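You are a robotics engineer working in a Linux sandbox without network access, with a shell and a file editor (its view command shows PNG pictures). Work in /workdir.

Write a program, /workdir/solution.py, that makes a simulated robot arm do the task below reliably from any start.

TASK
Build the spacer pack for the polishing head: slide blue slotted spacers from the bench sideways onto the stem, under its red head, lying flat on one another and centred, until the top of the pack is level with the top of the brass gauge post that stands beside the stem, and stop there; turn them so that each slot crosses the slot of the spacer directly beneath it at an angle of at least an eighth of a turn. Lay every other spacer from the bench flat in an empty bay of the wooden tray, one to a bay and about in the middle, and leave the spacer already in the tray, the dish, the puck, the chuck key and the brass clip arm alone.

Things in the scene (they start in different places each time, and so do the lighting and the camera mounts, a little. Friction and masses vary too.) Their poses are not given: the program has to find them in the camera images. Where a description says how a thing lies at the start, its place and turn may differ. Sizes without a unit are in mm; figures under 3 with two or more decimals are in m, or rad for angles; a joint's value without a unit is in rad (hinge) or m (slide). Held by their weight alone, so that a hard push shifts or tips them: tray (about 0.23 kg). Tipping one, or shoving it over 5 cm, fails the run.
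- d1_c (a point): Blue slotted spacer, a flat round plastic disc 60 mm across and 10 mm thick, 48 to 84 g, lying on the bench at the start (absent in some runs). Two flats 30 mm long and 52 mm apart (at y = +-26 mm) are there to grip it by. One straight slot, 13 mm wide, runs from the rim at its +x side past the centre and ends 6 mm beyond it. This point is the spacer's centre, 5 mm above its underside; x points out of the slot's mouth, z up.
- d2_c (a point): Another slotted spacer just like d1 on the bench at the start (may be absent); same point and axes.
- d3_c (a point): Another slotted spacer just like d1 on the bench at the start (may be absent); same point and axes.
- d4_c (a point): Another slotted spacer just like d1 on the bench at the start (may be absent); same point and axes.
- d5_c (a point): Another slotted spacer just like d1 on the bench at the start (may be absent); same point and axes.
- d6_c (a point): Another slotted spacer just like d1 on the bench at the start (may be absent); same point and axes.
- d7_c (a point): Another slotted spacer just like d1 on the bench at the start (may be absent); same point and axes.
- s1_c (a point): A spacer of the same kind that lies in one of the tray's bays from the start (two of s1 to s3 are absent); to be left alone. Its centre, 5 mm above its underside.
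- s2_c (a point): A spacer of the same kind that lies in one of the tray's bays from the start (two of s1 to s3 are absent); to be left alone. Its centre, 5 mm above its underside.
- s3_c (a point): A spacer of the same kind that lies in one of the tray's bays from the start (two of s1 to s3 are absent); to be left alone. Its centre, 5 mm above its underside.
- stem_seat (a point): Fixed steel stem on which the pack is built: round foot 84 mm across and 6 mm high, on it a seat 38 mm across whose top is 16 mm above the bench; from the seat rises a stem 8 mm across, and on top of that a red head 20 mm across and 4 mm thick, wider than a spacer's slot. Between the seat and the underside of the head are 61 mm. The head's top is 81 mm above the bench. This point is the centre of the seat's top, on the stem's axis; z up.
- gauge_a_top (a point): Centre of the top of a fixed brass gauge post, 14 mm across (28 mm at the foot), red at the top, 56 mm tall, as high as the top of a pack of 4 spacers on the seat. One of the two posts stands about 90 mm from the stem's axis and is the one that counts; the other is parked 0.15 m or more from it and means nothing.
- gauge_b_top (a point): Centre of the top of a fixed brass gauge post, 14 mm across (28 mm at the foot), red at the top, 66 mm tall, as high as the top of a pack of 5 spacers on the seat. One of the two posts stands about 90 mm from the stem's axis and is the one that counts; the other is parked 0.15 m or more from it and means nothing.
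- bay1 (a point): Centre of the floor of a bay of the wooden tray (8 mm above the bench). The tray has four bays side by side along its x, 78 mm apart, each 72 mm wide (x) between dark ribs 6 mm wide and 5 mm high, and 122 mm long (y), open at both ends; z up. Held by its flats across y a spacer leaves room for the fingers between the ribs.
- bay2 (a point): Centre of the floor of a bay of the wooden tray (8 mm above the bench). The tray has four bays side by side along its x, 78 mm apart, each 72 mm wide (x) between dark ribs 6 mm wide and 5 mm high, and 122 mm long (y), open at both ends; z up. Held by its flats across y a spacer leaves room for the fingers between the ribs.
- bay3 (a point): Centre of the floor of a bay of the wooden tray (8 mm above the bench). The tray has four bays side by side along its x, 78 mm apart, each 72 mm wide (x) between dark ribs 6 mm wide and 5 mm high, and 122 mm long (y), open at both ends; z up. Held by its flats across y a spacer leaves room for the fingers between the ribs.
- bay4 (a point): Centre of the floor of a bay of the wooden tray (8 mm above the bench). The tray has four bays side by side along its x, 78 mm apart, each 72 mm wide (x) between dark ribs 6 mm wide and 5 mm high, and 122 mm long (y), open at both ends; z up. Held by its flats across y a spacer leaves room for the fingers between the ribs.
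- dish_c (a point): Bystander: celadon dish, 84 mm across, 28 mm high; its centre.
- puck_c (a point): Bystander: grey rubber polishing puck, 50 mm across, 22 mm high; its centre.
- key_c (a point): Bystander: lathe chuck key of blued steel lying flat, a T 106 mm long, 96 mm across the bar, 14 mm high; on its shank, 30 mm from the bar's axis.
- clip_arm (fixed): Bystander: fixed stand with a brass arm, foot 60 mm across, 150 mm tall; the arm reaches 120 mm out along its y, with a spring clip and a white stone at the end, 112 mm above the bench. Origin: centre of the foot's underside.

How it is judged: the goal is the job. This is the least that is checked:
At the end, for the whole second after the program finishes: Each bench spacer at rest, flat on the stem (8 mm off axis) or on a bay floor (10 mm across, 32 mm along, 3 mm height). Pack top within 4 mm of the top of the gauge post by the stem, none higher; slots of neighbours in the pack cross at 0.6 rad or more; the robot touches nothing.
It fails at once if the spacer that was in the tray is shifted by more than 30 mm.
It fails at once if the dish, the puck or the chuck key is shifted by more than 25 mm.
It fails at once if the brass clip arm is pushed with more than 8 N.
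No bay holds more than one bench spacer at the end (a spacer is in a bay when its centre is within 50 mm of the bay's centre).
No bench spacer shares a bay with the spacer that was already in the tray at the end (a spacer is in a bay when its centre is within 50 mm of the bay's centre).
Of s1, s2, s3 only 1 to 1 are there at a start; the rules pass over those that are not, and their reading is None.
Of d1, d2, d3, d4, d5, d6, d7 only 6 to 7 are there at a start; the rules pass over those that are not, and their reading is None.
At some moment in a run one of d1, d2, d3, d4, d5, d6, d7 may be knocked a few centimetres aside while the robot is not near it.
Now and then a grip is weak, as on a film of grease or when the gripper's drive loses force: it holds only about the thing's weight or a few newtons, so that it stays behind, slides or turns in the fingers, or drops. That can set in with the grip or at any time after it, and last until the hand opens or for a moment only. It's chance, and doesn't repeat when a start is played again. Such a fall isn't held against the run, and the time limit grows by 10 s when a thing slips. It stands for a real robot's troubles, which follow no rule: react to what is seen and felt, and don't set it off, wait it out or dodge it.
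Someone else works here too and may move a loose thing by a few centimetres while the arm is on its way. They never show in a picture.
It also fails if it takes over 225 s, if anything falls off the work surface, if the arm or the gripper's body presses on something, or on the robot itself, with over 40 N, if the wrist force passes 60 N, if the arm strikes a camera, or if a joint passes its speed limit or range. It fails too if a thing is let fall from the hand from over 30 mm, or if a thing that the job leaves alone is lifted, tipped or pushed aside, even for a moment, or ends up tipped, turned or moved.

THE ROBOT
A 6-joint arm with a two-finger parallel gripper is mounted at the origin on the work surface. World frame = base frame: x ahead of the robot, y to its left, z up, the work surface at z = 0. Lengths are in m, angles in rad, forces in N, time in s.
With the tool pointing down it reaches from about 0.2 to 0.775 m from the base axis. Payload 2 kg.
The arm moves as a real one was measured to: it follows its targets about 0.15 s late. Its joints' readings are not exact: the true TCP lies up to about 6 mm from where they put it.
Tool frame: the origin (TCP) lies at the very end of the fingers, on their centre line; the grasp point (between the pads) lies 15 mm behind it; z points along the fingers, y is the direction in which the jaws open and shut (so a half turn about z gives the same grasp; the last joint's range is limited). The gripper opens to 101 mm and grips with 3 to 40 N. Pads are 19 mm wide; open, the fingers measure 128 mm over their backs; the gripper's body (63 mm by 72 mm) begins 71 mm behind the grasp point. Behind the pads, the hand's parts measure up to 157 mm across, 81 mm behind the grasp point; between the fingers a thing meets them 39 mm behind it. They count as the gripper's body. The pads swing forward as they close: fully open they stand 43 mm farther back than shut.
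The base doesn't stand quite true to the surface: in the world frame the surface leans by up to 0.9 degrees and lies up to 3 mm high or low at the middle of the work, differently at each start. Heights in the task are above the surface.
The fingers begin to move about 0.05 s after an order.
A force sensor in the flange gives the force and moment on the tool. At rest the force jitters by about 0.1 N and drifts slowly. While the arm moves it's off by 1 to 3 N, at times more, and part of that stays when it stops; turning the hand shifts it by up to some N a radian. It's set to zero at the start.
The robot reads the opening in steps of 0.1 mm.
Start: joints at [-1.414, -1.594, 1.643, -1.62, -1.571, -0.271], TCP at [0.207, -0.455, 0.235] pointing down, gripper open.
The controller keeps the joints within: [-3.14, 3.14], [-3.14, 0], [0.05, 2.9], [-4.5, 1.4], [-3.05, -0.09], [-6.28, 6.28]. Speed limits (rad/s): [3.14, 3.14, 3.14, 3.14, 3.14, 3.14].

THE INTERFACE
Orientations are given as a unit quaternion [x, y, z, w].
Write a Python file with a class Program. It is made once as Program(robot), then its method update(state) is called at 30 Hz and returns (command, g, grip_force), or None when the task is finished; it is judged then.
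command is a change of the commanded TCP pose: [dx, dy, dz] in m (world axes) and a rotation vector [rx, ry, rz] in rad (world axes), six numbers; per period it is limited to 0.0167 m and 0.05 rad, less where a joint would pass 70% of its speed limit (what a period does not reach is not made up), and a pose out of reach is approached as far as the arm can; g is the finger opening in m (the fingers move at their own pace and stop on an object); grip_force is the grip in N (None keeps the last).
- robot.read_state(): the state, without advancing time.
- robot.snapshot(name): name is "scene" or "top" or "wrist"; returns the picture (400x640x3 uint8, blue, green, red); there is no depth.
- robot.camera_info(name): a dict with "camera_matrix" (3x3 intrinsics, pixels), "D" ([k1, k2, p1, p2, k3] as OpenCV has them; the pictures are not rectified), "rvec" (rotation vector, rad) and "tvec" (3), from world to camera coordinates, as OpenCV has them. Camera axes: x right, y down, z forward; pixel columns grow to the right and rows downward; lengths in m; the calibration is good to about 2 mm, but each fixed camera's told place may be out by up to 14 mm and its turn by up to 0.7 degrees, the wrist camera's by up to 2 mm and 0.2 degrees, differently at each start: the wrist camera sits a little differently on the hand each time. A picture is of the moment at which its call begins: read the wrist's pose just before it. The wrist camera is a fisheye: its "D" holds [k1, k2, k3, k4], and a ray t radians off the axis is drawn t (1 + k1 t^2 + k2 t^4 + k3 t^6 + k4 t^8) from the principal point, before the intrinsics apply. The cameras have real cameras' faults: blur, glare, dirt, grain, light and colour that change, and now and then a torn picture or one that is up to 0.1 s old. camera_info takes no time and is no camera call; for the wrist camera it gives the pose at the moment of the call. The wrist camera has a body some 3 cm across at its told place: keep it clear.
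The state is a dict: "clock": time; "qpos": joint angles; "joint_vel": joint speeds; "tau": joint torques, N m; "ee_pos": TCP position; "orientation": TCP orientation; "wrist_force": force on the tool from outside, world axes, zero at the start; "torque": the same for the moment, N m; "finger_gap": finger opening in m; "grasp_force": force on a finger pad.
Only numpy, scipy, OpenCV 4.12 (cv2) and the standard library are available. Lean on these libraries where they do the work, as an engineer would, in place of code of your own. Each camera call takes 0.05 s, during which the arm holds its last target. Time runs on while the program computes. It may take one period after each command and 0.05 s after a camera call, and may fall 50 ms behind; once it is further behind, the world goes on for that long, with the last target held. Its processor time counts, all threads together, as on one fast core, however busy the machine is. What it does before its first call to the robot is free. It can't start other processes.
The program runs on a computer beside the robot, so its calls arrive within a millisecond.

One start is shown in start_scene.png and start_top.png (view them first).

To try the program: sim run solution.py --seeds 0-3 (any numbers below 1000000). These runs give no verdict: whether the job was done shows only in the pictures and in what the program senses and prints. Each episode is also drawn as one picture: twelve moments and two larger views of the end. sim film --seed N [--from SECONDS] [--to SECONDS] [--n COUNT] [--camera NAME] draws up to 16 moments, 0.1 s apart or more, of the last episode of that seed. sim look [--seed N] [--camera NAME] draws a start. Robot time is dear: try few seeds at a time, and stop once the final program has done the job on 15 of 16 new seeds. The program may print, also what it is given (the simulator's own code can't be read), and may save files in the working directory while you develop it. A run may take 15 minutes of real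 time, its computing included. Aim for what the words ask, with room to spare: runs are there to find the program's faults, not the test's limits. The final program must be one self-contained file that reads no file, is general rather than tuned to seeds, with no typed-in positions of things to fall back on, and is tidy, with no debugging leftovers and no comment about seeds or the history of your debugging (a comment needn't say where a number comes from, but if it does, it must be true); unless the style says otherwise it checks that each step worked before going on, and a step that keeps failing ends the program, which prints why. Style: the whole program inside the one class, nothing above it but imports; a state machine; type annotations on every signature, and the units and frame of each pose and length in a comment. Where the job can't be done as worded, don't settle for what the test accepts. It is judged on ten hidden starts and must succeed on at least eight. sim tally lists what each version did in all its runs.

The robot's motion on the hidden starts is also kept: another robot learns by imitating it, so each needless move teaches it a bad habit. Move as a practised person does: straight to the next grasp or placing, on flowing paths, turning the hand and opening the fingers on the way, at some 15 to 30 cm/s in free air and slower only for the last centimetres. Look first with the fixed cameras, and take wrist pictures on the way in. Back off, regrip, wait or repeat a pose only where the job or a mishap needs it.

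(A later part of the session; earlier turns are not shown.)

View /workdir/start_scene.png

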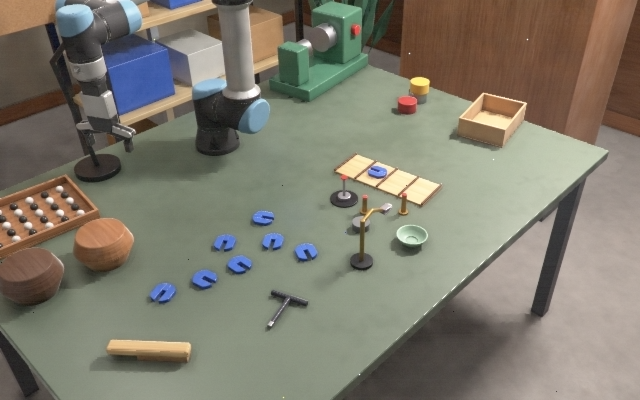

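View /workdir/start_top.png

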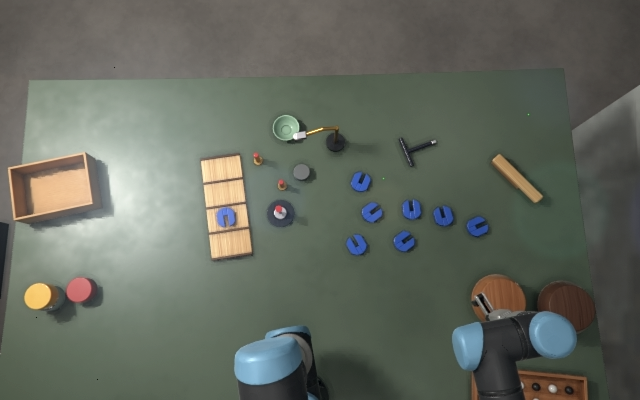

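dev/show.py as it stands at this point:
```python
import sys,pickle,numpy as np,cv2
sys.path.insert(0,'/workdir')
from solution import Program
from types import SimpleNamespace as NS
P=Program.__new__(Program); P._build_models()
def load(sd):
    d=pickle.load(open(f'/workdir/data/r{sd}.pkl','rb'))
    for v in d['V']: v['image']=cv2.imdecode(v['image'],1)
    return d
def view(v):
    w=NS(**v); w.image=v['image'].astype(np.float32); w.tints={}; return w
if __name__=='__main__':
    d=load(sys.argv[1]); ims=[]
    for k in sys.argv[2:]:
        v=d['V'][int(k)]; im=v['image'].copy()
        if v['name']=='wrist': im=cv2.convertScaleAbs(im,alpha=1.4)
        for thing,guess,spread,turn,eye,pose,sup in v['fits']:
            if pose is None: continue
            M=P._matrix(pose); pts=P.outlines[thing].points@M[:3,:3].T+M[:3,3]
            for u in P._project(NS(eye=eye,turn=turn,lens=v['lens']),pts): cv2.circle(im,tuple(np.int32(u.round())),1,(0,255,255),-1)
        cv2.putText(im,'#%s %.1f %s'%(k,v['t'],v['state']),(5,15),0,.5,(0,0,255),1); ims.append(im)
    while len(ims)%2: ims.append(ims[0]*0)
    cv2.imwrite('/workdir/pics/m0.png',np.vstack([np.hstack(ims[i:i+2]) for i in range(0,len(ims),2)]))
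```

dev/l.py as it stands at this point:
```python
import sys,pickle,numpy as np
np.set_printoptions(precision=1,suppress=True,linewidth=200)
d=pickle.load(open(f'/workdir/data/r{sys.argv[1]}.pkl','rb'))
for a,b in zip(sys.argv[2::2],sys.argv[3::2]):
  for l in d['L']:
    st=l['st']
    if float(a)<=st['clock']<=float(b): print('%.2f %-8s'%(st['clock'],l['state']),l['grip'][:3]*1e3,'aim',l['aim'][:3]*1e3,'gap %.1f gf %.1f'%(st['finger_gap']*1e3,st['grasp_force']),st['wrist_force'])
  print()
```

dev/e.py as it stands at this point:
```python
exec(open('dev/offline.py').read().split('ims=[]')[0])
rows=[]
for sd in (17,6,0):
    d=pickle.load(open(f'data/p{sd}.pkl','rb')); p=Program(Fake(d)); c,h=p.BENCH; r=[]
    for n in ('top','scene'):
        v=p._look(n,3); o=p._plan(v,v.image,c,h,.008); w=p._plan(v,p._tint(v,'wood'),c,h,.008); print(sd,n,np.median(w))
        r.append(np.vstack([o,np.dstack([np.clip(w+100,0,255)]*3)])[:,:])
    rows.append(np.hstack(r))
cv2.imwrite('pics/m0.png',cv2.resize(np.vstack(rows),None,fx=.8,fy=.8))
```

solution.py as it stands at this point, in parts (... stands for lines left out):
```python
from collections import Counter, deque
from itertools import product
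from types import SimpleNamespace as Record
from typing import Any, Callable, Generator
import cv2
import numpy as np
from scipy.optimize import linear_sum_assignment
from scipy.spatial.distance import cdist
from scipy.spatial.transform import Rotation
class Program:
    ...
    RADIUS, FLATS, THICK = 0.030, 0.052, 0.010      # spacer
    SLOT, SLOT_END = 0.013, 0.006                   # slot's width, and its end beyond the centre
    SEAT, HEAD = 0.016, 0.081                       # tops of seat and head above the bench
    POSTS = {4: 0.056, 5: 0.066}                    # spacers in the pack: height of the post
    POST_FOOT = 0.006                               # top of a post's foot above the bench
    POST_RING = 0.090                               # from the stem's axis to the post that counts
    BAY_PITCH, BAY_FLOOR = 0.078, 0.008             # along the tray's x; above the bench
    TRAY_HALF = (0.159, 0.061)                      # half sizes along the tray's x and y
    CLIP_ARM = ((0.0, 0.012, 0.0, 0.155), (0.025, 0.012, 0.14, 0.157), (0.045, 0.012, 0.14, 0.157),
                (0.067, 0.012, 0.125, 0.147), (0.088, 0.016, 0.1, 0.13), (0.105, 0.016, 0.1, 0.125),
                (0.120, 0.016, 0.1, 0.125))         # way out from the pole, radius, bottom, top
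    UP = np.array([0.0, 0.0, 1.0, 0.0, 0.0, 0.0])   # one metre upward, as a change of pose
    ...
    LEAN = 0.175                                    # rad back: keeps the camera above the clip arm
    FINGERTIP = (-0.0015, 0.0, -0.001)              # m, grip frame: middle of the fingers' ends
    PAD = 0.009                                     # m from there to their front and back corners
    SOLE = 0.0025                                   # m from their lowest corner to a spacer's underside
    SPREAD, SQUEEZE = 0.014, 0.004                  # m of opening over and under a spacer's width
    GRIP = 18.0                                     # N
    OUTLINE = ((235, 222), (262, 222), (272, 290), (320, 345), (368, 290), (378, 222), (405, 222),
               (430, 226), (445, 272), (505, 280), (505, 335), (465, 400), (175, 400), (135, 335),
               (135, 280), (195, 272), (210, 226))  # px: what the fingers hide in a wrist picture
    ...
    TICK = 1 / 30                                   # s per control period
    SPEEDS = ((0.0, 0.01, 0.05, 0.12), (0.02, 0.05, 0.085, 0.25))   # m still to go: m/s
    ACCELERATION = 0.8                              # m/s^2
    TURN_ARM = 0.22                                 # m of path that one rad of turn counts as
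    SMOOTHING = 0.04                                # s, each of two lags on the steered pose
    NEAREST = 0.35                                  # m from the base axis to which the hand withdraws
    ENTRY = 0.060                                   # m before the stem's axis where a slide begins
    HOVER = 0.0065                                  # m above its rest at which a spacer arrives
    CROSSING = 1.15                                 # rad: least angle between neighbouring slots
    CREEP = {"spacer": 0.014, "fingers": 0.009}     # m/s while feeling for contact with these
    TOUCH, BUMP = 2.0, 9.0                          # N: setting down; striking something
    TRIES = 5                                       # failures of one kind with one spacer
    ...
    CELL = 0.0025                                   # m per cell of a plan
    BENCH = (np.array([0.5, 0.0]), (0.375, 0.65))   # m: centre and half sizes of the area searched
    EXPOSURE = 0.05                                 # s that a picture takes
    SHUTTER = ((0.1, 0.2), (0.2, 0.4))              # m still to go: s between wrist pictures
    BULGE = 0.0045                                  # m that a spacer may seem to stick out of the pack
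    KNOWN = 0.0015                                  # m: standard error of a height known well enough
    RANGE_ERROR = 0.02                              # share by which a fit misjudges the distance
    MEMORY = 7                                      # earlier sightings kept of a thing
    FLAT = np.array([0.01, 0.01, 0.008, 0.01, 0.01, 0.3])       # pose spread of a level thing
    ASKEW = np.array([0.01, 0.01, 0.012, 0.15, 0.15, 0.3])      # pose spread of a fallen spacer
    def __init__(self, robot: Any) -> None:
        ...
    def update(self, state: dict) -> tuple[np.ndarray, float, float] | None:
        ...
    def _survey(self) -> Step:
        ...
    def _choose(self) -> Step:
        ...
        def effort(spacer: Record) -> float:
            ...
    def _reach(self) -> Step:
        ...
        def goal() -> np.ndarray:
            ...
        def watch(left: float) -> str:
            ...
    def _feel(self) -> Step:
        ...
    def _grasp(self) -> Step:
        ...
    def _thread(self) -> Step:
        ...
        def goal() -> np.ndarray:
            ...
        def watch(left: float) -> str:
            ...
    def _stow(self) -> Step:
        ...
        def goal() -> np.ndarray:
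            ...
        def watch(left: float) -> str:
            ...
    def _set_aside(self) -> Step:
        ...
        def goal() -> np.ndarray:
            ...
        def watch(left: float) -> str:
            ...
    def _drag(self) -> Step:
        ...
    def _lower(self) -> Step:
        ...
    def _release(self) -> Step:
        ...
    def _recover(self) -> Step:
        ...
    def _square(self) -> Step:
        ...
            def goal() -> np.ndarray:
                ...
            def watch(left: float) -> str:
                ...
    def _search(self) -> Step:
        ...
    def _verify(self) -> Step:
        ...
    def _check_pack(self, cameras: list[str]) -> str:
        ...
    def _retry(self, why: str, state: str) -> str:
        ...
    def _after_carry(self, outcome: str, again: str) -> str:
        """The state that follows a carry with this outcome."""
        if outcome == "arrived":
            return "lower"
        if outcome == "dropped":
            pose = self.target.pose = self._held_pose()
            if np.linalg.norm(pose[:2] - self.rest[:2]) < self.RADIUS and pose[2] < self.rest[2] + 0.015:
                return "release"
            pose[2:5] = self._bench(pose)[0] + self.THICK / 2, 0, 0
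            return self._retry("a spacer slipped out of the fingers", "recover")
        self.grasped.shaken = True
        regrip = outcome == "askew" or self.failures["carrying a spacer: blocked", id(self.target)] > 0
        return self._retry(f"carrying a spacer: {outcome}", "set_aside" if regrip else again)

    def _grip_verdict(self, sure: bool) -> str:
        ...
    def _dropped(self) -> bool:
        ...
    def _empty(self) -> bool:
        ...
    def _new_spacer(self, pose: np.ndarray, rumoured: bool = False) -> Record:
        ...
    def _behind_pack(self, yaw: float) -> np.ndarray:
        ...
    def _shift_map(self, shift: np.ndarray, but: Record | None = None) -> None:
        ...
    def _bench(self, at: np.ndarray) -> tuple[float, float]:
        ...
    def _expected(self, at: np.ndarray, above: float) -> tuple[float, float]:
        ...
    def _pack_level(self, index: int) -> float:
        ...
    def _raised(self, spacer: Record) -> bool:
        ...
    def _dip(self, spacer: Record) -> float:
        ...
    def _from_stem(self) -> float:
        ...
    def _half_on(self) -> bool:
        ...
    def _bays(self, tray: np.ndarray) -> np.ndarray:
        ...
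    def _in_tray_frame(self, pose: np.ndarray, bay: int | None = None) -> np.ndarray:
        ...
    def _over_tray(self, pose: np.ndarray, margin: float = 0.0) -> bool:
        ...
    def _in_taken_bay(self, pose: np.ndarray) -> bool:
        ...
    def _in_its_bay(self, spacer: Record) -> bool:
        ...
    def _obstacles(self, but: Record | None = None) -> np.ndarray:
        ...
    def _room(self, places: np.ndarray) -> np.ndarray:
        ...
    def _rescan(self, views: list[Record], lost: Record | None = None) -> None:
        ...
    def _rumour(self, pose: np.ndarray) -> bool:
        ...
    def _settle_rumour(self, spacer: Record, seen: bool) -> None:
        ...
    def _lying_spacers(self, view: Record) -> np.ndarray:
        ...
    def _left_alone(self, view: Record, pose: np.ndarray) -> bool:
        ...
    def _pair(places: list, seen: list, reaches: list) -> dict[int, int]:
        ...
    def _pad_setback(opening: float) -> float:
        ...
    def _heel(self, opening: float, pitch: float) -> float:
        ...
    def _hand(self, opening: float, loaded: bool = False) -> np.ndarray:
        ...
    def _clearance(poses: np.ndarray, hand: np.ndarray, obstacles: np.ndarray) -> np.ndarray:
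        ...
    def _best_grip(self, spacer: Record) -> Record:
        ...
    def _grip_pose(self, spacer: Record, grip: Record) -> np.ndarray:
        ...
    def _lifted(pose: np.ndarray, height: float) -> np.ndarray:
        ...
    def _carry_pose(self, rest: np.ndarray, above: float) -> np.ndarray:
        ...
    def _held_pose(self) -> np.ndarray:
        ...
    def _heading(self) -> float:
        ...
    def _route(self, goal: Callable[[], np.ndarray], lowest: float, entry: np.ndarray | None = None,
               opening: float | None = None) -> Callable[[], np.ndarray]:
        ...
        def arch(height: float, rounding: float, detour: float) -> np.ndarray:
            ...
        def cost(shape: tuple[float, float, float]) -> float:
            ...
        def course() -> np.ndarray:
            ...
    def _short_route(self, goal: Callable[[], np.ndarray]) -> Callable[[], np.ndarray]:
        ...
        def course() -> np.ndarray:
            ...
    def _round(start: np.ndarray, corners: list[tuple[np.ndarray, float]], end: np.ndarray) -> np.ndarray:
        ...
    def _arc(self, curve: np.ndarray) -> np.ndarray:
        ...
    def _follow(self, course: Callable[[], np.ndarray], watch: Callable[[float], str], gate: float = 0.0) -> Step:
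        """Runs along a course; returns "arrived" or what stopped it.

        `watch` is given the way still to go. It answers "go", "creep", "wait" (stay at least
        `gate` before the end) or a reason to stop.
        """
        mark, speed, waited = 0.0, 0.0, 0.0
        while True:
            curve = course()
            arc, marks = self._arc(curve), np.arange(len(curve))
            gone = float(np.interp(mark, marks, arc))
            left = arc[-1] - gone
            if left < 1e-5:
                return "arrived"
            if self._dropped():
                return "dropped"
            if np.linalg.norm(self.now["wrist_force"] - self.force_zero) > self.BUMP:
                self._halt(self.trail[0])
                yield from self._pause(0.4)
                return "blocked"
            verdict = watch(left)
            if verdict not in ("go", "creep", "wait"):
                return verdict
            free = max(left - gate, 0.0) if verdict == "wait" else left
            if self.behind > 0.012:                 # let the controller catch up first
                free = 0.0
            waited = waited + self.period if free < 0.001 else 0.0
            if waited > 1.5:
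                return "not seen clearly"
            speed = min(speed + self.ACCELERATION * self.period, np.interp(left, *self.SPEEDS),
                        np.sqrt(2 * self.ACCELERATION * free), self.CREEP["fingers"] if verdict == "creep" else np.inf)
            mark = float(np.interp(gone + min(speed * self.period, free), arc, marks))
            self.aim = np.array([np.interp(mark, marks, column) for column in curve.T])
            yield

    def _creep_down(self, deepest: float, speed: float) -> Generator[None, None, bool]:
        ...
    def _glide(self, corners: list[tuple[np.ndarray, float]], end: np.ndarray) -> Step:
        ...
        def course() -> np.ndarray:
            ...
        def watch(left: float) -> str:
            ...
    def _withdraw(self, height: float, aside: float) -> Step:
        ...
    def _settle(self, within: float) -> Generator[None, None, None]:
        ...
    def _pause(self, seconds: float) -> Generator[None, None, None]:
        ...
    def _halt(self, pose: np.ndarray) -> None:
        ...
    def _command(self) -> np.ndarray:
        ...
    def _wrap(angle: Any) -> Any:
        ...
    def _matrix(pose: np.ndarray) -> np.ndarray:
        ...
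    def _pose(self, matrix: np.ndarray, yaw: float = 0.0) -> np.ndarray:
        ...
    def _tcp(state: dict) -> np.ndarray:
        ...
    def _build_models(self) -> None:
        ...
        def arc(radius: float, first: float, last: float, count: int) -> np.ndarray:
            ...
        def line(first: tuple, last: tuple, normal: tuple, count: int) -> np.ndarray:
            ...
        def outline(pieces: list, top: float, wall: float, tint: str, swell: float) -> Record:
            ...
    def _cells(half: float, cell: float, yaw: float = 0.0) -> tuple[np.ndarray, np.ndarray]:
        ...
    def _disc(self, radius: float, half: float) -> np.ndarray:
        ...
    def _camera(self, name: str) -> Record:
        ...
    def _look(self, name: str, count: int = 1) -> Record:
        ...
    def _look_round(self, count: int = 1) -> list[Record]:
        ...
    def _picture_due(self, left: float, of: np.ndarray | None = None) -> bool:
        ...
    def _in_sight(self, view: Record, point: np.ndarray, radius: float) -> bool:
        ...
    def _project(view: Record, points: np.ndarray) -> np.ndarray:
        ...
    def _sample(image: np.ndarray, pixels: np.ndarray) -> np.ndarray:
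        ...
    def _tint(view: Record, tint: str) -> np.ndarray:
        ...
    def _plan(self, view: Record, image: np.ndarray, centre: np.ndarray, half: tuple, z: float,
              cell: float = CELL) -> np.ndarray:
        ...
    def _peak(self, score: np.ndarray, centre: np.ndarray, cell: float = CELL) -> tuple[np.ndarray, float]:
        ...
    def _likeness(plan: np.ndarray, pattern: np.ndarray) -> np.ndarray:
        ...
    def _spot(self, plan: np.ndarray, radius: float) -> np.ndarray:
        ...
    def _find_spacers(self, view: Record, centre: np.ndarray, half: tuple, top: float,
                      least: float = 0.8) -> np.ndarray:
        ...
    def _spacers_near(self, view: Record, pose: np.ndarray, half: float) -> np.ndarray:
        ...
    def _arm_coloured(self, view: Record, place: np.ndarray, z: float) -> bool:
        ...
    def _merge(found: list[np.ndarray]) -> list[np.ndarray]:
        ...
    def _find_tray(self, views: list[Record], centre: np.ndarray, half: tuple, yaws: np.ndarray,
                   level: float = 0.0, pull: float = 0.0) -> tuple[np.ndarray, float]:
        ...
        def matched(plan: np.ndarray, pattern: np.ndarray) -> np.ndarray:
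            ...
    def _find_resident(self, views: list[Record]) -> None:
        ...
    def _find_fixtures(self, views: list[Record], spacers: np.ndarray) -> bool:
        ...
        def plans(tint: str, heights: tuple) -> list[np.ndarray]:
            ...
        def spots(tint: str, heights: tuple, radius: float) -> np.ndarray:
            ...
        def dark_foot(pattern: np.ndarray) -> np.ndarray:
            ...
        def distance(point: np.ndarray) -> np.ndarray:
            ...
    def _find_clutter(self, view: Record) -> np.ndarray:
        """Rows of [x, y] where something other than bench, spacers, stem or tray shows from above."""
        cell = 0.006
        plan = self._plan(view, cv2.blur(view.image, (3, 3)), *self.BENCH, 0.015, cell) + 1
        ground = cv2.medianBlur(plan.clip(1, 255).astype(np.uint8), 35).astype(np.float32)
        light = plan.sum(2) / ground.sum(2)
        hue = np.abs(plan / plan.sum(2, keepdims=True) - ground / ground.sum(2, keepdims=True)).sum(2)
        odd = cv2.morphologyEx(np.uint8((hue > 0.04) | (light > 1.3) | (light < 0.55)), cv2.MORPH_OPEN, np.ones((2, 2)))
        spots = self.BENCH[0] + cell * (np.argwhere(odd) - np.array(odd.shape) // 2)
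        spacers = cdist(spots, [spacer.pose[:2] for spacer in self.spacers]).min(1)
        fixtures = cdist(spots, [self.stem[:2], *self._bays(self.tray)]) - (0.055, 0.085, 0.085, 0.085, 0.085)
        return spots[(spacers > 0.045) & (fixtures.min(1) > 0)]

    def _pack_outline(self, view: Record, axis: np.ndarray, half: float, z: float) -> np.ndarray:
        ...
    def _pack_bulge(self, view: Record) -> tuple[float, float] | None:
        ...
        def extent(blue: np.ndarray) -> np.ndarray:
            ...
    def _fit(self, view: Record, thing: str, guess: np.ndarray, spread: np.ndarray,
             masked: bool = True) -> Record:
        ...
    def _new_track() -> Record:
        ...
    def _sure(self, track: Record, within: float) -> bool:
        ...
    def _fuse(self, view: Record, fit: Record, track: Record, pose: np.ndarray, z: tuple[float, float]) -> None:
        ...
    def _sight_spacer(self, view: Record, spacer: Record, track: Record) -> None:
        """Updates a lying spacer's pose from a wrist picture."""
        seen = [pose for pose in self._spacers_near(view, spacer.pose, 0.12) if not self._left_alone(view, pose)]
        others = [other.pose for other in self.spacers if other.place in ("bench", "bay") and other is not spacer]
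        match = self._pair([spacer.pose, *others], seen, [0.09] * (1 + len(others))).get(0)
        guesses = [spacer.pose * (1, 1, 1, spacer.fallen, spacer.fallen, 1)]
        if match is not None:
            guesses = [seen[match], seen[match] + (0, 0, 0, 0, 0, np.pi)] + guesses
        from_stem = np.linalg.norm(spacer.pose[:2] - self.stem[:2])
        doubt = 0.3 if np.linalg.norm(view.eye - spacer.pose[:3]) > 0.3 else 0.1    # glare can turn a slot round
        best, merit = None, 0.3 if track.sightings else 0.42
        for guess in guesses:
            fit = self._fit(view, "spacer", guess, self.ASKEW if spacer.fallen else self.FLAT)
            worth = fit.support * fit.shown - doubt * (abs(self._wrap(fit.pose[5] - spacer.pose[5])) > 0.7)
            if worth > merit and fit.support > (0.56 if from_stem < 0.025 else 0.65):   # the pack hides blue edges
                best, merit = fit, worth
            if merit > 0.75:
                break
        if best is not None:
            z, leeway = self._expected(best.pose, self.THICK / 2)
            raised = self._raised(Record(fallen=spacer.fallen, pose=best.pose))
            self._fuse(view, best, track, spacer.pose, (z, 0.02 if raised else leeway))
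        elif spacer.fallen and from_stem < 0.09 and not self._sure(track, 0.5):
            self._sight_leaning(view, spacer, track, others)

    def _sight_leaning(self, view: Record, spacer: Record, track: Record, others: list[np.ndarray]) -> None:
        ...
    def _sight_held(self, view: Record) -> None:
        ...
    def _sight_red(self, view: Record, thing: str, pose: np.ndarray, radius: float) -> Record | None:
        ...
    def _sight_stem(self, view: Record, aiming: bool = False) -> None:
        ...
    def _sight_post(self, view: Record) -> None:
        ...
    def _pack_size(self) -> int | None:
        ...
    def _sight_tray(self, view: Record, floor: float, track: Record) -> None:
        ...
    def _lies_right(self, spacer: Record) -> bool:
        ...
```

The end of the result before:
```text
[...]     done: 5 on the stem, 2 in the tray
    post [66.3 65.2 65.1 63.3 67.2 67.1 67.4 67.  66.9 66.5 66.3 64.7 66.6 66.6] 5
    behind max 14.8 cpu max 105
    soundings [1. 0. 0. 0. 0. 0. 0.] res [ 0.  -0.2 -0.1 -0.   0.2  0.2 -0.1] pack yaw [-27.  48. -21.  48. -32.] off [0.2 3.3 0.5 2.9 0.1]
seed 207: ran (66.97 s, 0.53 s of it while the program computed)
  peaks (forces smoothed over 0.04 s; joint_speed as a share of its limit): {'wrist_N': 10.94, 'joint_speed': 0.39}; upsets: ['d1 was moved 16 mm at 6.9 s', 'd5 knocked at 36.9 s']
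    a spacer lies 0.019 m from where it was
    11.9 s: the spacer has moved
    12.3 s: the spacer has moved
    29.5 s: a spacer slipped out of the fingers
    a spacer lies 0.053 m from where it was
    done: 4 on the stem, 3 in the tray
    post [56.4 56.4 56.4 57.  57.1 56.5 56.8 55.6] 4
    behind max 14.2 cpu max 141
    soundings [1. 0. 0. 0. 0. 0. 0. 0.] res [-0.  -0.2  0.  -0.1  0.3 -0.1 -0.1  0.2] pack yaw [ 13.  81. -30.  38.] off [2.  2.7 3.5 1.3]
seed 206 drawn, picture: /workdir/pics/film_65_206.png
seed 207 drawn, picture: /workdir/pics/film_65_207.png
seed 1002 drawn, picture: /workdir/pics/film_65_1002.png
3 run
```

```bash
cd /workdir && python3 - <<'EOF'
import pickle,numpy as np
for sd in (1002,206,207):
    L=pickle.load(open(f'data/r{sd}.pkl','rb'))['L']
    print(sd,[(round(l['st']['clock'],1),round(l['behind']*1e3)) for l in L if l['behind']>0.011][:30]); print('  cpu',[(round(l['st']['clock'],1),l['state'],round(l['cpu']*1e3)) for l in L if l['cpu']>0.07])
EOF
awk '$1>27 && $1<40' data/r1002.txt | grep -vE "post|foot|head|8[0-9]\.[0-9] -?0\.0" | cut -c1-150; echo; awk '$1>10.5 && $1<14' data/r207.txt | grep -vE "post|foot|head|[78][0-9]\.[0-9] -?0\.0" | cut -c1-130
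```

```text
1002 [(1.2, 12), (9.9, 13), (13.0, 16), (13.4, 14), (13.8, 13), (16.9, 14), (17.3, 12), (17.9, 12), (30.9, 16), (35.6, 15), (36.1, 12), (38.9, 12), (39.3, 13)]
  cpu [(0.0, 'reach', 974), (9.2, 'reach', 92), (16.4, 'reach', 104), (24.7, 'reach', 92), (28.6, 'reach', 140), (30.6, 'reach', 153), (35.2, 'reach', 93), (41.9, 'reach', 106), (50.0, 'reach', 113), (58.0, 'verify', 82), (59.6, 'verify', 71)]
206 [(1.1, 12), (1.6, 12), (1.8, 12), (9.7, 13), (10.1, 12), (10.5, 15), (19.0, 13), (19.4, 12), (19.7, 14), (23.0, 11), (25.6, 12), (26.0, 11), (26.4, 14), (29.4, 14), (29.9, 12), (30.3, 14)]
  cpu [(0.0, 'reach', 879), (9.3, 'reach', 97), (15.5, 'reach', 102), (22.3, 'reach', 94), (28.8, 'reach', 86), (36.0, 'reach', 105), (40.5, 'stow', 76), (42.7, 'reach', 94), (52.3, 'verify', 87)]
207 [(1.1, 13), (1.5, 12), (2.0, 14), (2.6, 13), (11.4, 12), (14.7, 13), (15.3, 11), (18.2, 14), (19.0, 14), (19.4, 12), (26.3, 12), (27.1, 12), (37.4, 12)]
  cpu [(0.0, 'reach', 901), (10.6, 'reach', 105), (17.3, 'reach', 108), (25.3, 'reach', 97), (29.9, 'reach', 136), (44.1, 'reach', 114), (54.0, 'reach', 141), (65.3, 'verify', 74)]
27.03    fit #67 spacer [614.4 -350.1 12.3 -0.0 0.0 -20.1] sup 1.00 shown 1.00
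27.03       fused [613.9 -350.0 10.6 0.1 -0.1 -20.3] True zprior 10.5 0.2
27.25    fit #68 spacer [614.5 -350.2 12.3 0.0 0.2 -19.3] sup 1.00 shown 0.93
27.25       fused [613.9 -350.0 10.6 0.1 -0.0 -20.2] True zprior 10.5 0.2
27.47 == grasp aim [613.9 -350.0 10.7 0.0 -0.0 -20.2] err [-0.0 -0.0 6.2 0.0 0.0 -0.1] grip 0 held None gap 66.0 gf 0.0 grasped {'shaken': np.False_, 
27.47 BULGE #69 top 3 -29 -1.7
27.88 == thread aim [613.9 -350.0 10.7 0.0 -0.0 -20.2] err [0.1 -0.1 0.4 -0.0 -0.0 -0.0] grip 0 held [-0.2 -0.6 -0.5 0.0 0.0 0.0] gap 51.2 gf 19.3 gra
28.22 RETRY a spacer slipped out of the fingers recover
28.22 ->  recover
28.22 == recover aim [606.3 -340.3 53.5 -0.0 -0.0 -18.4] err [7.2 -9.4 -30.5 0.0 0.1 -1.8] grip 0 held [-0.2 -0.6 -0.5 0.0 0.0 0.0] gap 48.1 gf 0.0 gr
28.62 == choose aim [606.3 -340.3 53.5 -0.0 -0.0 -18.4] err [0.3 -0.3 -0.5 -0.0 -0.0 -0.1] grip 0 held None gap 66.0 gf 0.0 grasped {'shaken': True, '
28.62 == reach aim [606.3 -340.3 53.5 -0.0 -0.0 -18.4] err [0.3 -0.3 -0.5 -0.0 -0.0 -0.1] grip 0 held None gap 66.0 gf 0.0 grasped {'shaken': True, 'a
28.62    fit #72 spacer [616.0 -347.7 13.9 2.7 -2.2 -21.7] sup 0.94 shown 1.00
28.62       fused [615.2 -347.5 10.5 2.7 -2.1 -21.7] False zprior 10.5 0.2
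28.93    fit #73 spacer [615.7 -347.8 10.7 -0.6 -5.3 -21.2] sup 1.00 shown 1.00
28.93       fused [615.8 -347.7 12.0 1.0 -3.8 -21.4] True zprior 10.5 20.0
29.15    fit #74 spacer [615.2 -347.5 11.9 0.4 0.5 -21.5] sup 1.00 shown 1.00
29.15       fused [615.2 -347.6 10.5 0.8 -2.3 -21.5] True zprior 10.5 0.2
29.37    fit #75 spacer [615.5 -347.6 12.9 -0.2 0.1 -21.6] sup 1.00 shown 0.94
29.37       fused [615.1 -347.5 10.5 0.5 -1.7 -21.5] True zprior 10.5 0.2
29.65 == grasp aim [615.1 -347.5 10.6 0.0 -0.0 -21.5] err [0.1 -0.0 5.5 0.0 0.0 0.0] grip 0 held None gap 66.0 gf 0.0 grasped {'shaken': True, 'askew'
30.05 == thread aim [615.1 -347.5 10.6 0.0 -0.0 -21.5] err [0.1 -0.1 0.4 -0.0 -0.0 -0.0] grip 0 held [-0.2 -0.6 -0.4 0.0 0.0 0.0] gap 51.2 gf 19.3 gra
30.35 RETRY carrying a spacer: askew set_aside
30.35 ->  set_aside
30.35 == set_aside aim [615.1 -347.5 50.6 0.0 0.0 -21.5] err [-0.2 0.2 -31.4 0.0 0.1 -0.0] grip 0 held [-0.2 -0.6 -0.4 0.0 0.0 0.0] gap 49.1 gf 15.0 g
30.38 == release aim [615.4 -347.8 50.0 -0.0 -0.0 -21.4] err [-0.5 0.4 -27.0 0.0 0.1 -0.1] grip 0 held [-0.2 -0.6 -0.4 0.0 0.0 0.0] gap 48.2 gf 0.0 gr
30.55 == choose aim [615.4 -347.8 50.0 -0.0 -0.0 -21.4] err [0.1 -0.0 -7.4 -0.0 -0.1 -0.1] grip 0 held None gap 61.5 gf 0.0 grasped {'shaken': True, '
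30.55 == reach aim [615.4 -347.8 50.0 -0.0 -0.0 -21.4] err [0.1 -0.0 -7.4 -0.0 -0.1 -0.1] grip 0 held None gap 61.5 gf 0.0 grasped {'shaken': True, 'a
30.55    fit #78 spacer [618.8 -339.1 11.8 0.0 0.2 -23.5] sup 0.99 shown 0.92
30.55       fused [618.4 -338.9 10.5 0.0 0.2 -23.4] False zprior 10.5 0.2
30.55 RETRY the spacer has moved reach
30.55 == reach aim [615.4 -347.8 50.0 -0.0 -0.0 -21.4] err [0.1 -0.0 -7.4 -0.0 -0.1 -0.1] grip 0 held None gap 61.5 gf 0.0 grasped {'shaken': True, 'a
30.93    fit #79 spacer [618.5 -339.2 11.9 -0.2 0.2 -22.9] sup 1.00 shown 0.93
30.93       fused [618.1 -338.9 10.5 -0.2 0.2 -22.8] False zprior 10.5 0.2
31.25    fit #80 spacer [618.8 -339.9 14.2 -0.2 -0.1 -22.3] sup 0.95 shown 0.95
31.25       fused [618.0 -339.0 10.5 -0.2 0.0 -22.6] True zprior 10.5 0.2
31.47    fit #81 spacer [618.3 -339.8 13.7 -0.1 -0.2 -22.5] sup 0.98 shown 0.96
31.47       fused [617.8 -339.0 10.5 -0.2 -0.0 -22.5] True zprior 10.5 0.2
31.68    fit #82 spacer [617.6 -339.3 11.4 -0.2 -0.1 -23.4] sup 1.00 shown 0.99
31.68       fused [617.6 -339.0 10.5 -0.2 -0.1 -22.7] True zprior 10.5 0.2
31.90    fit #83 spacer [617.4 -338.9 10.5 -0.1 0.1 -23.2] sup 1.00 shown 0.92
31.90       fused [617.5 -339.0 10.5 -0.1 -0.0 -22.8] True zprior 10.5 0.2
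32.12    fit #84 spacer [617.5 -338.7 10.1 -0.2 -0.1 -23.7] sup 0.80 shown 0.87
32.12    fit #84 spacer [617.5 -339.4 12.0 0.1 0.4 156.5] sup 0.73 shown 0.82
32.12    fit #84 spacer [617.5 -338.7 10.1 -0.1 -0.1 -23.4] sup 0.84 shown 0.86
32.12       fused [617.5 -338.9 10.5 -0.1 -0.1 -22.9] True zprior 10.5 0.2
32.33    fit #85 spacer [617.4 -338.8 9.8 -0.1 -0.1 -23.6] sup 0.77 shown 0.76
32.33    fit #85 spacer [617.3 -339.3 10.8 0.1 0.5 157.1] sup 0.71 shown 0.80
32.33    fit #85 spacer [617.3 -338.8 9.8 -0.1 -0.1 -23.8] sup 0.82 shown 0.76
32.33       fused [617.5 -338.9 10.5 -0.1 -0.1 -23.0] True zprior 10.5 0.2
32.68 == grasp aim [617.5 -338.9 7.8 0.0 -0.0 -78.0] err [-0.0 0.0 5.5 -0.0 0.0 0.0] grip 32 held None gap 74.0 gf 0.0 grasped {'shaken': True, 'askew
32.68 BULGE #86 top 3 39 -1.4
33.13 RETRY a spacer is not held squarely set_aside
33.13 ->  set_aside
33.13 == set_aside aim [617.5 -338.9 8.2 0.0 0.0 -78.0] err [0.3 -0.3 0.4 0.0 -0.1 0.0] grip 32 held [-0.3 -0.6 1.9 0.0 0.1 55.0] gap 57.9 gf 16.8 gra
34.40 == lower aim [619.0 -351.6 15.2 0.0 -0.1 -75.0] err [-0.1 0.1 5.6 -0.0 0.0 -0.0] grip 32 held [-0.3 -0.6 1.9 0.0 0.1 55.0] gap 57.7 gf 19.3 gras
35.03 == release aim [619.0 -351.6 9.2 0.0 -0.1 -75.0] err [-0.1 0.1 -0.2 -0.0 0.0 0.0] grip 32 held [-0.3 -0.6 1.9 0.0 0.1 55.0] gap 57.7 gf 19.6 gra
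35.20 == choose aim [619.0 -351.6 9.2 0.0 -0.1 -75.0] err [-0.0 0.0 -0.5 -0.0 0.0 -0.0] grip 32 held None gap 71.1 gf 0.0 grasped {'shaken': np.False_
35.20 == reach aim [619.0 -351.6 9.2 0.0 -0.1 -75.0] err [-0.0 0.0 -0.5 -0.0 0.0 -0.0] grip 32 held None gap 71.1 gf 0.0 grasped {'shaken': np.False_,
35.20    fit #89 spacer [618.5 -351.4 10.3 -0.2 0.0 -20.6] sup 0.97 shown 0.71
35.20    fit #89 spacer [618.5 -351.6 11.0 0.0 0.0 160.0] sup 0.73 shown 0.69
35.20    fit #89 spacer [618.4 -351.4 10.3 -0.2 0.0 -20.4] sup 0.92 shown 0.71
35.20       fused [618.5 -351.5 10.5 -0.2 0.0 -20.6] False zprior 10.5 0.2
35.58    fit #90 spacer [618.3 -351.2 9.7 0.1 -0.2 -21.1] sup 0.93 shown 0.79
35.58    fit #90 spacer [618.2 -351.3 9.9 -0.1 0.4 159.6] sup 0.75 shown 0.75
35.58    fit #90 spacer [618.3 -351.1 9.6 0.1 -0.1 -21.3] sup 0.93 shown 0.79
35.58       fused [618.5 -351.4 10.5 -0.1 -0.1 -20.8] True zprior 10.5 0.2
35.90    fit #91 spacer [619.1 -352.2 12.6 0.1 -0.0 -20.7] sup 1.00 shown 0.89
35.90       fused [618.6 -351.6 10.6 0.0 -0.1 -20.8] True zprior 10.6 0.2
36.12    fit #92 spacer [619.3 -352.4 12.9 -0.0 -0.0 -20.4] sup 1.00 shown 0.93
36.12       fused [618.7 -351.7 10.6 0.0 -0.1 -20.7] True zprior 10.6 0.2
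36.33    fit #93 spacer [619.9 -352.5 13.5 -0.1 0.1 -18.6] sup 0.99 shown 0.94
36.33       fused [619.0 -351.8 10.6 -0.0 -0.0 -20.3] True zprior 10.6 0.2
36.55    fit #94 spacer [620.2 -352.2 13.8 -0.1 -0.2 -20.0] sup 1.00 shown 0.98
36.55       fused [619.1 -351.7 10.6 -0.0 -0.0 -20.3] True zprior 10.6 0.2
36.77    fit #95 spacer [620.2 -352.0 13.2 -0.3 0.0 -20.6] sup 1.00 shown 0.98
36.77       fused [619.2 -351.7 10.6 -0.1 -0.0 -20.3] True zprior 10.6 0.2
36.98    fit #96 spacer [620.0 -351.9 12.2 -0.1 0.1 -20.5] sup 1.00 shown 0.96
36.98       fused [619.3 -351.7 10.6 -0.1 -0.0 -20.4] True zprior 10.6 0.2
37.37 == grasp aim [619.3 -351.7 10.6 0.0 -0.0 -20.4] err [-0.0 0.0 5.4 0.0 0.0 -0.0] grip 0 held None gap 66.0 gf 0.0 grasped {'shaken': np.False_, '
37.37 BULGE #97 top 3 -29 -1.7
37.78 == thread aim [619.3 -351.7 10.6 0.0 -0.0 -20.4] err [0.1 -0.1 0.4 -0.0 -0.0 -0.0] grip 0 held [-0.2 -0.6 -0.5 0.0 0.0 0.0] gap 51.2 gf 19.4 gra
38.85    fit #98 held [0.8 -0.6 -0.5 0.0 0.0 0.0] sup 0.98 shown 1.00
39.27    fit #99 held [0.6 -0.7 -0.4 0.0 0.0 0.0] sup 0.92 shown 1.00
39.58    fit #100 held [0.2 -0.8 -0.4 0.0 0.0 0.0] sup 0.88 shown 1.00
39.80    fit #101 held [0.2 -0.7 -0.4 0.0 0.0 0.0] sup 0.89 shown 1.00

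10.64    fit #22 spacer [500.6 137.3 27.4 -0.0 0.0 12.6] sup 0.95 shown 0.86
10.64    fit #22 spacer [500.7 137.3 27.6 0.0 -0.0 -168.4] sup 0.80 shown 0.87
10.64 LIES True pack off 0.7 [500.6 137.3 26.9 0.0 0.0 12.7]
10.64 == choose aim [499.9 136.8 27.5 -0.0 -0.0 12.7] err [-0.0 0.0 -0.5 0.0 0.0 0.0] grip 0 held None gap 64.7 gf 0.0 grasped {'s
10.64 == reach aim [499.9 136.8 27.5 -0.0 -0.0 12.7] err [-0.0 0.0 -0.5 0.0 0.0 0.0] grip 0 held None gap 64.7 gf 0.0 grasped {'sh
11.06    fit #23 spacer [542.6 -10.9 11.2 0.3 -0.8 42.3] sup 0.78 shown 1.00
11.06       fused [542.6 -10.9 11.2 0.3 -0.8 42.3] False zprior 11.2 0.2
11.44    fit #24 spacer [542.3 -12.9 8.7 -0.2 -0.4 43.5] sup 0.82 shown 1.00
11.44       fused [542.2 -11.4 11.2 0.1 -0.6 42.9] True zprior 11.2 0.2
11.69    fit #25 spacer [549.4 -24.0 -4.8 -0.0 0.2 64.3] sup 0.58 shown 0.99
11.69    fit #25 spacer [548.0 -19.9 2.2 -0.3 -0.3 259.7] sup 0.39 shown 0.93
11.69    fit #25 spacer [548.9 -23.6 -4.0 -0.2 0.3 63.1] sup 0.54 shown 1.00
11.91    fit #26 spacer [550.7 -21.0 -5.5 -0.2 -0.2 67.1] sup 0.53 shown 0.87
11.91    fit #26 spacer [551.7 -13.2 13.9 -0.3 0.0 224.9] sup 0.69 shown 0.75
11.91    fit #26 spacer [543.4 -11.5 6.4 -0.1 -0.0 42.3] sup 0.56 shown 0.72
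11.91       fused [551.8 -13.9 11.2 -0.3 -0.0 -135.0] False zprior 11.2 0.2
11.91 RETRY the spacer has moved reach
12.32    fit #27 spacer [541.9 -10.8 10.5 0.3 0.1 43.2] sup 1.00 shown 0.96
12.32       fused [542.0 -10.6 11.2 0.3 0.1 43.2] False zprior 11.2 0.2
12.32 RETRY the spacer has moved reach
12.54    fit #28 spacer [542.3 -11.0 10.8 0.3 -0.1 43.0] sup 0.99 shown 0.99
12.54       fused [542.3 -10.9 11.2 0.3 -0.1 43.0] False zprior 11.2 0.2
12.76    fit #29 spacer [542.2 -10.8 10.9 0.2 0.2 43.3] sup 1.00 shown 0.96
12.76       fused [542.3 -10.8 11.2 0.2 0.1 43.2] True zprior 11.2 0.2
12.97    fit #30 spacer [541.8 -10.5 10.9 0.4 0.2 43.3] sup 1.00 shown 0.99
12.97       fused [542.1 -10.6 11.2 0.3 0.1 43.2] True zprior 11.2 0.2
13.19    fit #31 spacer [541.6 -10.3 11.1 0.2 0.2 43.3] sup 1.00 shown 1.00
13.19       fused [541.8 -10.4 11.2 0.3 0.1 43.2] True zprior 11.2 0.2
13.41    fit #32 spacer [541.7 -10.0 11.7 0.4 0.2 43.0] sup 0.99 shown 1.00
13.41       fused [541.7 -10.3 11.2 0.3 0.1 43.2] True zprior 11.2 0.2
13.79 == grasp aim [541.7 -10.3 11.3 0.0 -0.0 43.2] err [0.0 -0.0 5.3 0.0 0.0 0.0] grip 0 held None gap 66.0 gf 0.0 grasped {'shak
13.79 BULGE #33 top 1 13 -0.3
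```

```bash
cd /workdir && python3 - <<'EOF'
import sys; sys.path.insert(0,'dev')
from show import *
ims=[]
for sd in (1002,206,207,205,0,200):
    d=load(sd); v=d['V'][0]; c=np.array([.55,-.1]); im=P._plan(view(v),v['image'],c,(0.27,0.45),0.015,0.0015)
    for p in d['clutter']: cv2.circle(im,tuple(np.int32((p[::-1]-c[::-1])/.0015+(300,180))),1,(0,0,255),-1)
    ims.append(im)
cv2.imwrite('pics/m0.png',np.vstack([np.hstack(ims[i:i+2]) for i in (0,2,4)]))
EOF
python3 dev/l.py 1002 27.8 28.25 30.0 30.4 | cut -c1-120
```

View /workdir/pics/m0.png

```text
27.82 grasp    [ 613.9 -350.    10.9] aim [ 613.9 -350.    10.7] gap 52.5 gf 0.3 [1.9 4.6 1.2]
27.85 grasp    [ 614.  -350.2   11.1] aim [ 613.9 -350.    10.7] gap 51.2 gf 19.1 [0.1 2.8 2. ]
27.88 thread   [ 614.  -350.2   11.1] aim [ 613.9 -350.    11.6] gap 51.2 gf 19.3 [-0.8  2.4  4.4]
27.92 thread   [ 614.  -350.2   11.1] aim [ 613.9 -350.    13.3] gap 51.2 gf 19.3 [-0.5  2.8  4.2]
27.95 thread   [ 614.  -350.2   11.1] aim [ 613.9 -350.    16. ] gap 51.2 gf 19.2 [-0.2  2.7  3.7]
27.98 thread   [ 614.  -350.1   11.1] aim [ 613.9 -350.    19.6] gap 51.2 gf 19.0 [0.4 2.1 1.7]
28.02 thread   [ 613.9 -350.1   11.2] aim [ 613.9 -350.    24. ] gap 51.2 gf 18.9 [ 0.2  2.7 -0.7]
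28.05 thread   [ 613.8 -349.9   11.6] aim [ 613.9 -350.    29.3] gap 51.6 gf 8.2 [ 0.6  2.7 -0.7]
28.08 thread   [ 613.7 -349.9   12.5] aim [ 613.5 -349.5   35.5] gap 51.7 gf 5.3 [ 0.6  2.5 -0.4]
28.12 thread   [ 613.7 -349.9   14.1] aim [ 612.3 -348.    42.1] gap 51.7 gf 4.4 [-0.   2.3 -0.5]
28.15 thread   [ 613.7 -349.9   16.3] aim [ 609.8 -344.7   48.5] gap 51.6 gf 2.8 [-0.2  2.2 -0.6]
28.18 thread   [ 613.6 -349.8   19.3] aim [ 606.3 -340.3   53.5] gap 49.1 gf 0.0 [-0.   3.1 -1. ]
28.22 recover  [ 613.5 -349.6   23.1] aim [ 606.3 -340.3   53.5] gap 48.1 gf 0.0 [ 0.3  2.6 -0.5]
28.25 recover  [ 613.1 -349.    27.4] aim [ 606.3 -340.3   53.5] gap 48.0 gf 0.0 [ 0.5  2.  -0.3]

30.02 grasp    [ 615.2 -347.6   11. ] aim [ 615.1 -347.5   10.6] gap 51.2 gf 19.1 [0.3 2.5 1.7]
30.05 thread   [ 615.2 -347.6   11. ] aim [ 615.1 -347.5   11.5] gap 51.2 gf 19.3 [-0.3  2.5  3.8]
30.08 thread   [ 615.2 -347.6   11. ] aim [ 615.1 -347.5   13.3] gap 51.2 gf 19.3 [-0.   2.7  3.7]
30.12 thread   [ 615.2 -347.6   11. ] aim [ 615.1 -347.5   15.9] gap 51.2 gf 19.3 [-0.2  2.4  3.1]
30.15 thread   [ 615.2 -347.6   11. ] aim [ 615.1 -347.5   19.5] gap 51.2 gf 19.1 [0.3 2.3 0.9]
30.18 thread   [ 615.1 -347.5   11.1] aim [ 615.1 -347.5   23.9] gap 51.2 gf 19.0 [ 0.2  2.5 -0.9]
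30.22 thread   [ 615.  -347.4   11.5] aim [ 615.1 -347.5   29.3] gap 51.2 gf 19.0 [ 0.1  2.8 -1.2]
30.25 thread   [ 614.9 -347.3   12.5] aim [ 615.1 -347.5   35.5] gap 51.6 gf 8.2 [ 0.2  2.5 -0.9]
30.28 thread   [ 614.9 -347.3   14. ] aim [ 615.1 -347.5   42.6] gap 51.7 gf 5.3 [ 0.1  2.3 -1. ]
30.32 thread   [ 614.9 -347.3   16.3] aim [ 615.1 -347.5   50.6] gap 51.6 gf 3.6 [ 0.4  2.9 -1. ]
30.35 set_aside [ 614.8 -347.3   19.2] aim [ 615.4 -347.8   50. ] gap 49.1 gf 15.0 [ 0.4  3.1 -2. ]
30.38 release  [ 614.8 -347.3   23. ] aim [ 615.4 -347.8   50. ] gap 48.2 gf 0.0 [ 0.2  3.3 -0.8]
```

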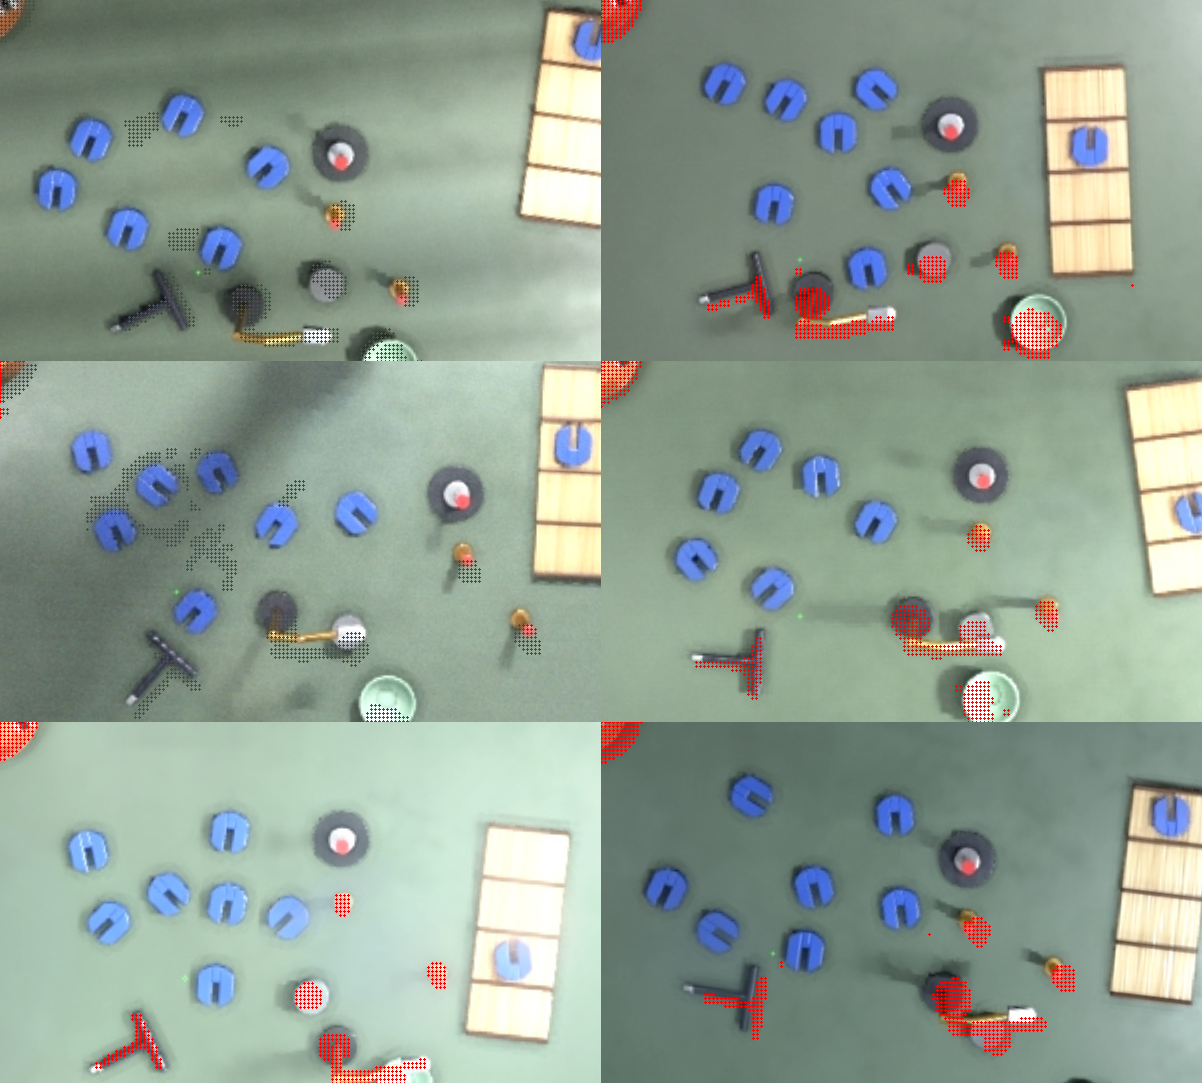

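```bash
cd /workdir && cat > /tmp/e.py <<'EOF'
exec(open('dev/ed.py').read())
between('''        odd = cv2.morphologyEx(np.uint8((hue''','''        spots = self.BENCH[0]''','''        odd = cv2.morphologyEx(np.uint8((hue > 0.04) | (light > 1.3) | (light < 0.55)), cv2.MORPH_OPEN, np.ones((2, 2)))
        odd &= cv2.morphologyEx(np.log(plan), cv2.MORPH_GRADIENT, np.ones((3, 3))).max(2) > 0.22    # light has no edges
''')
rep('''"""Rows of [x, y] where something other than bench, spacers, stem or tray shows from above."""''','''"""Rows of [x, y] along the outlines of things other than spacers, stem or tray, seen from above."""''')
rep('''        best, merit = None, 0.3 if track.sightings else 0.42
''','''        best, merit = None, 0.0
''')
rep('''        doubt = 0.3 if np.linalg.norm(view.eye - spacer.pose[:3]) > 0.3 else 0.1    # glare can turn a slot round
''','''        least = 0.3 if track.sightings else 0.42    # share of the whole outline that must fit
        turned = 0.7 if track.sightings or np.linalg.norm(view.eye - spacer.pose[:3]) > 0.3 else 0.5   # if it has turned
''')
between('''            worth = fit.support * fit.shown - doubt''','''        if best is not None:''','''            needed = turned if abs(self._wrap(fit.pose[5] - spacer.pose[5])) > 0.7 else least
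            clear = fit.support > (0.56 if from_stem < 0.025 else 0.65)     # blue edges hardly show on the pack
            if clear and fit.support * fit.shown > max(merit, needed):
                best, merit = fit, fit.support * fit.shown
            if merit > 0.8:
                break
''')
rep('''            if self.behind > 0.012:                 # let the controller catch up first
                free = 0.0
''','')
rep('''            mark = float(np.interp(gone + min(speed * self.period, free), arc, marks))
''','''            advance = min(speed * self.period, free) if self.behind < 0.02 else 0.0     # else the arm catches up first
            mark = float(np.interp(gone + advance, arc, marks))
''')
rep('''            if np.linalg.norm(pose[:2] - self.rest[:2]) < self.RADIUS and pose[2] < self.rest[2] + 0.015:
''','''            close = np.linalg.norm(pose[:2] - self.rest[:2]) < self.RADIUS and pose[2] < self.rest[2] + 0.015
            if close and self.job != "bench":
''')
save()
EOF
python3 /tmp/e.py; awk 'length>120{print FNR": "$0}' solution.py; python3 - <<'EOF'
import sys; sys.path.insert(0,'dev')
from show import *
ims=[]
for sd in (1002,206,207,205,0,200,4,137):
    d=load(sd); v=d['V'][0]; w=view(v); c=np.array([.55,-.1]); im=P._plan(w,v['image'],c,(0.27,0.45),0.015,0.0015)
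    P.spacers=[NS(pose=p) for p in P._find_spacers(w,*P.BENCH,0.01)]; P.stem=d['stem']; P.tray=d['tray']
    for p in P._find_clutter(w): cv2.circle(im,tuple(np.int32((p[::-1]-c[::-1])/.0015+(300,180))),1,(0,0,255),-1)
    ims.append(im[30:])
cv2.imwrite('pics/m0.png',np.vstack([np.hstack(ims[i:i+2]) for i in (0,2,4,6)]))
EOF
```

View /workdir/pics/m0.png

```text
1471:         turned = 0.7 if track.sightings or np.linalg.norm(view.eye - spacer.pose[:3]) > 0.3 else 0.5   # if it has turned
```

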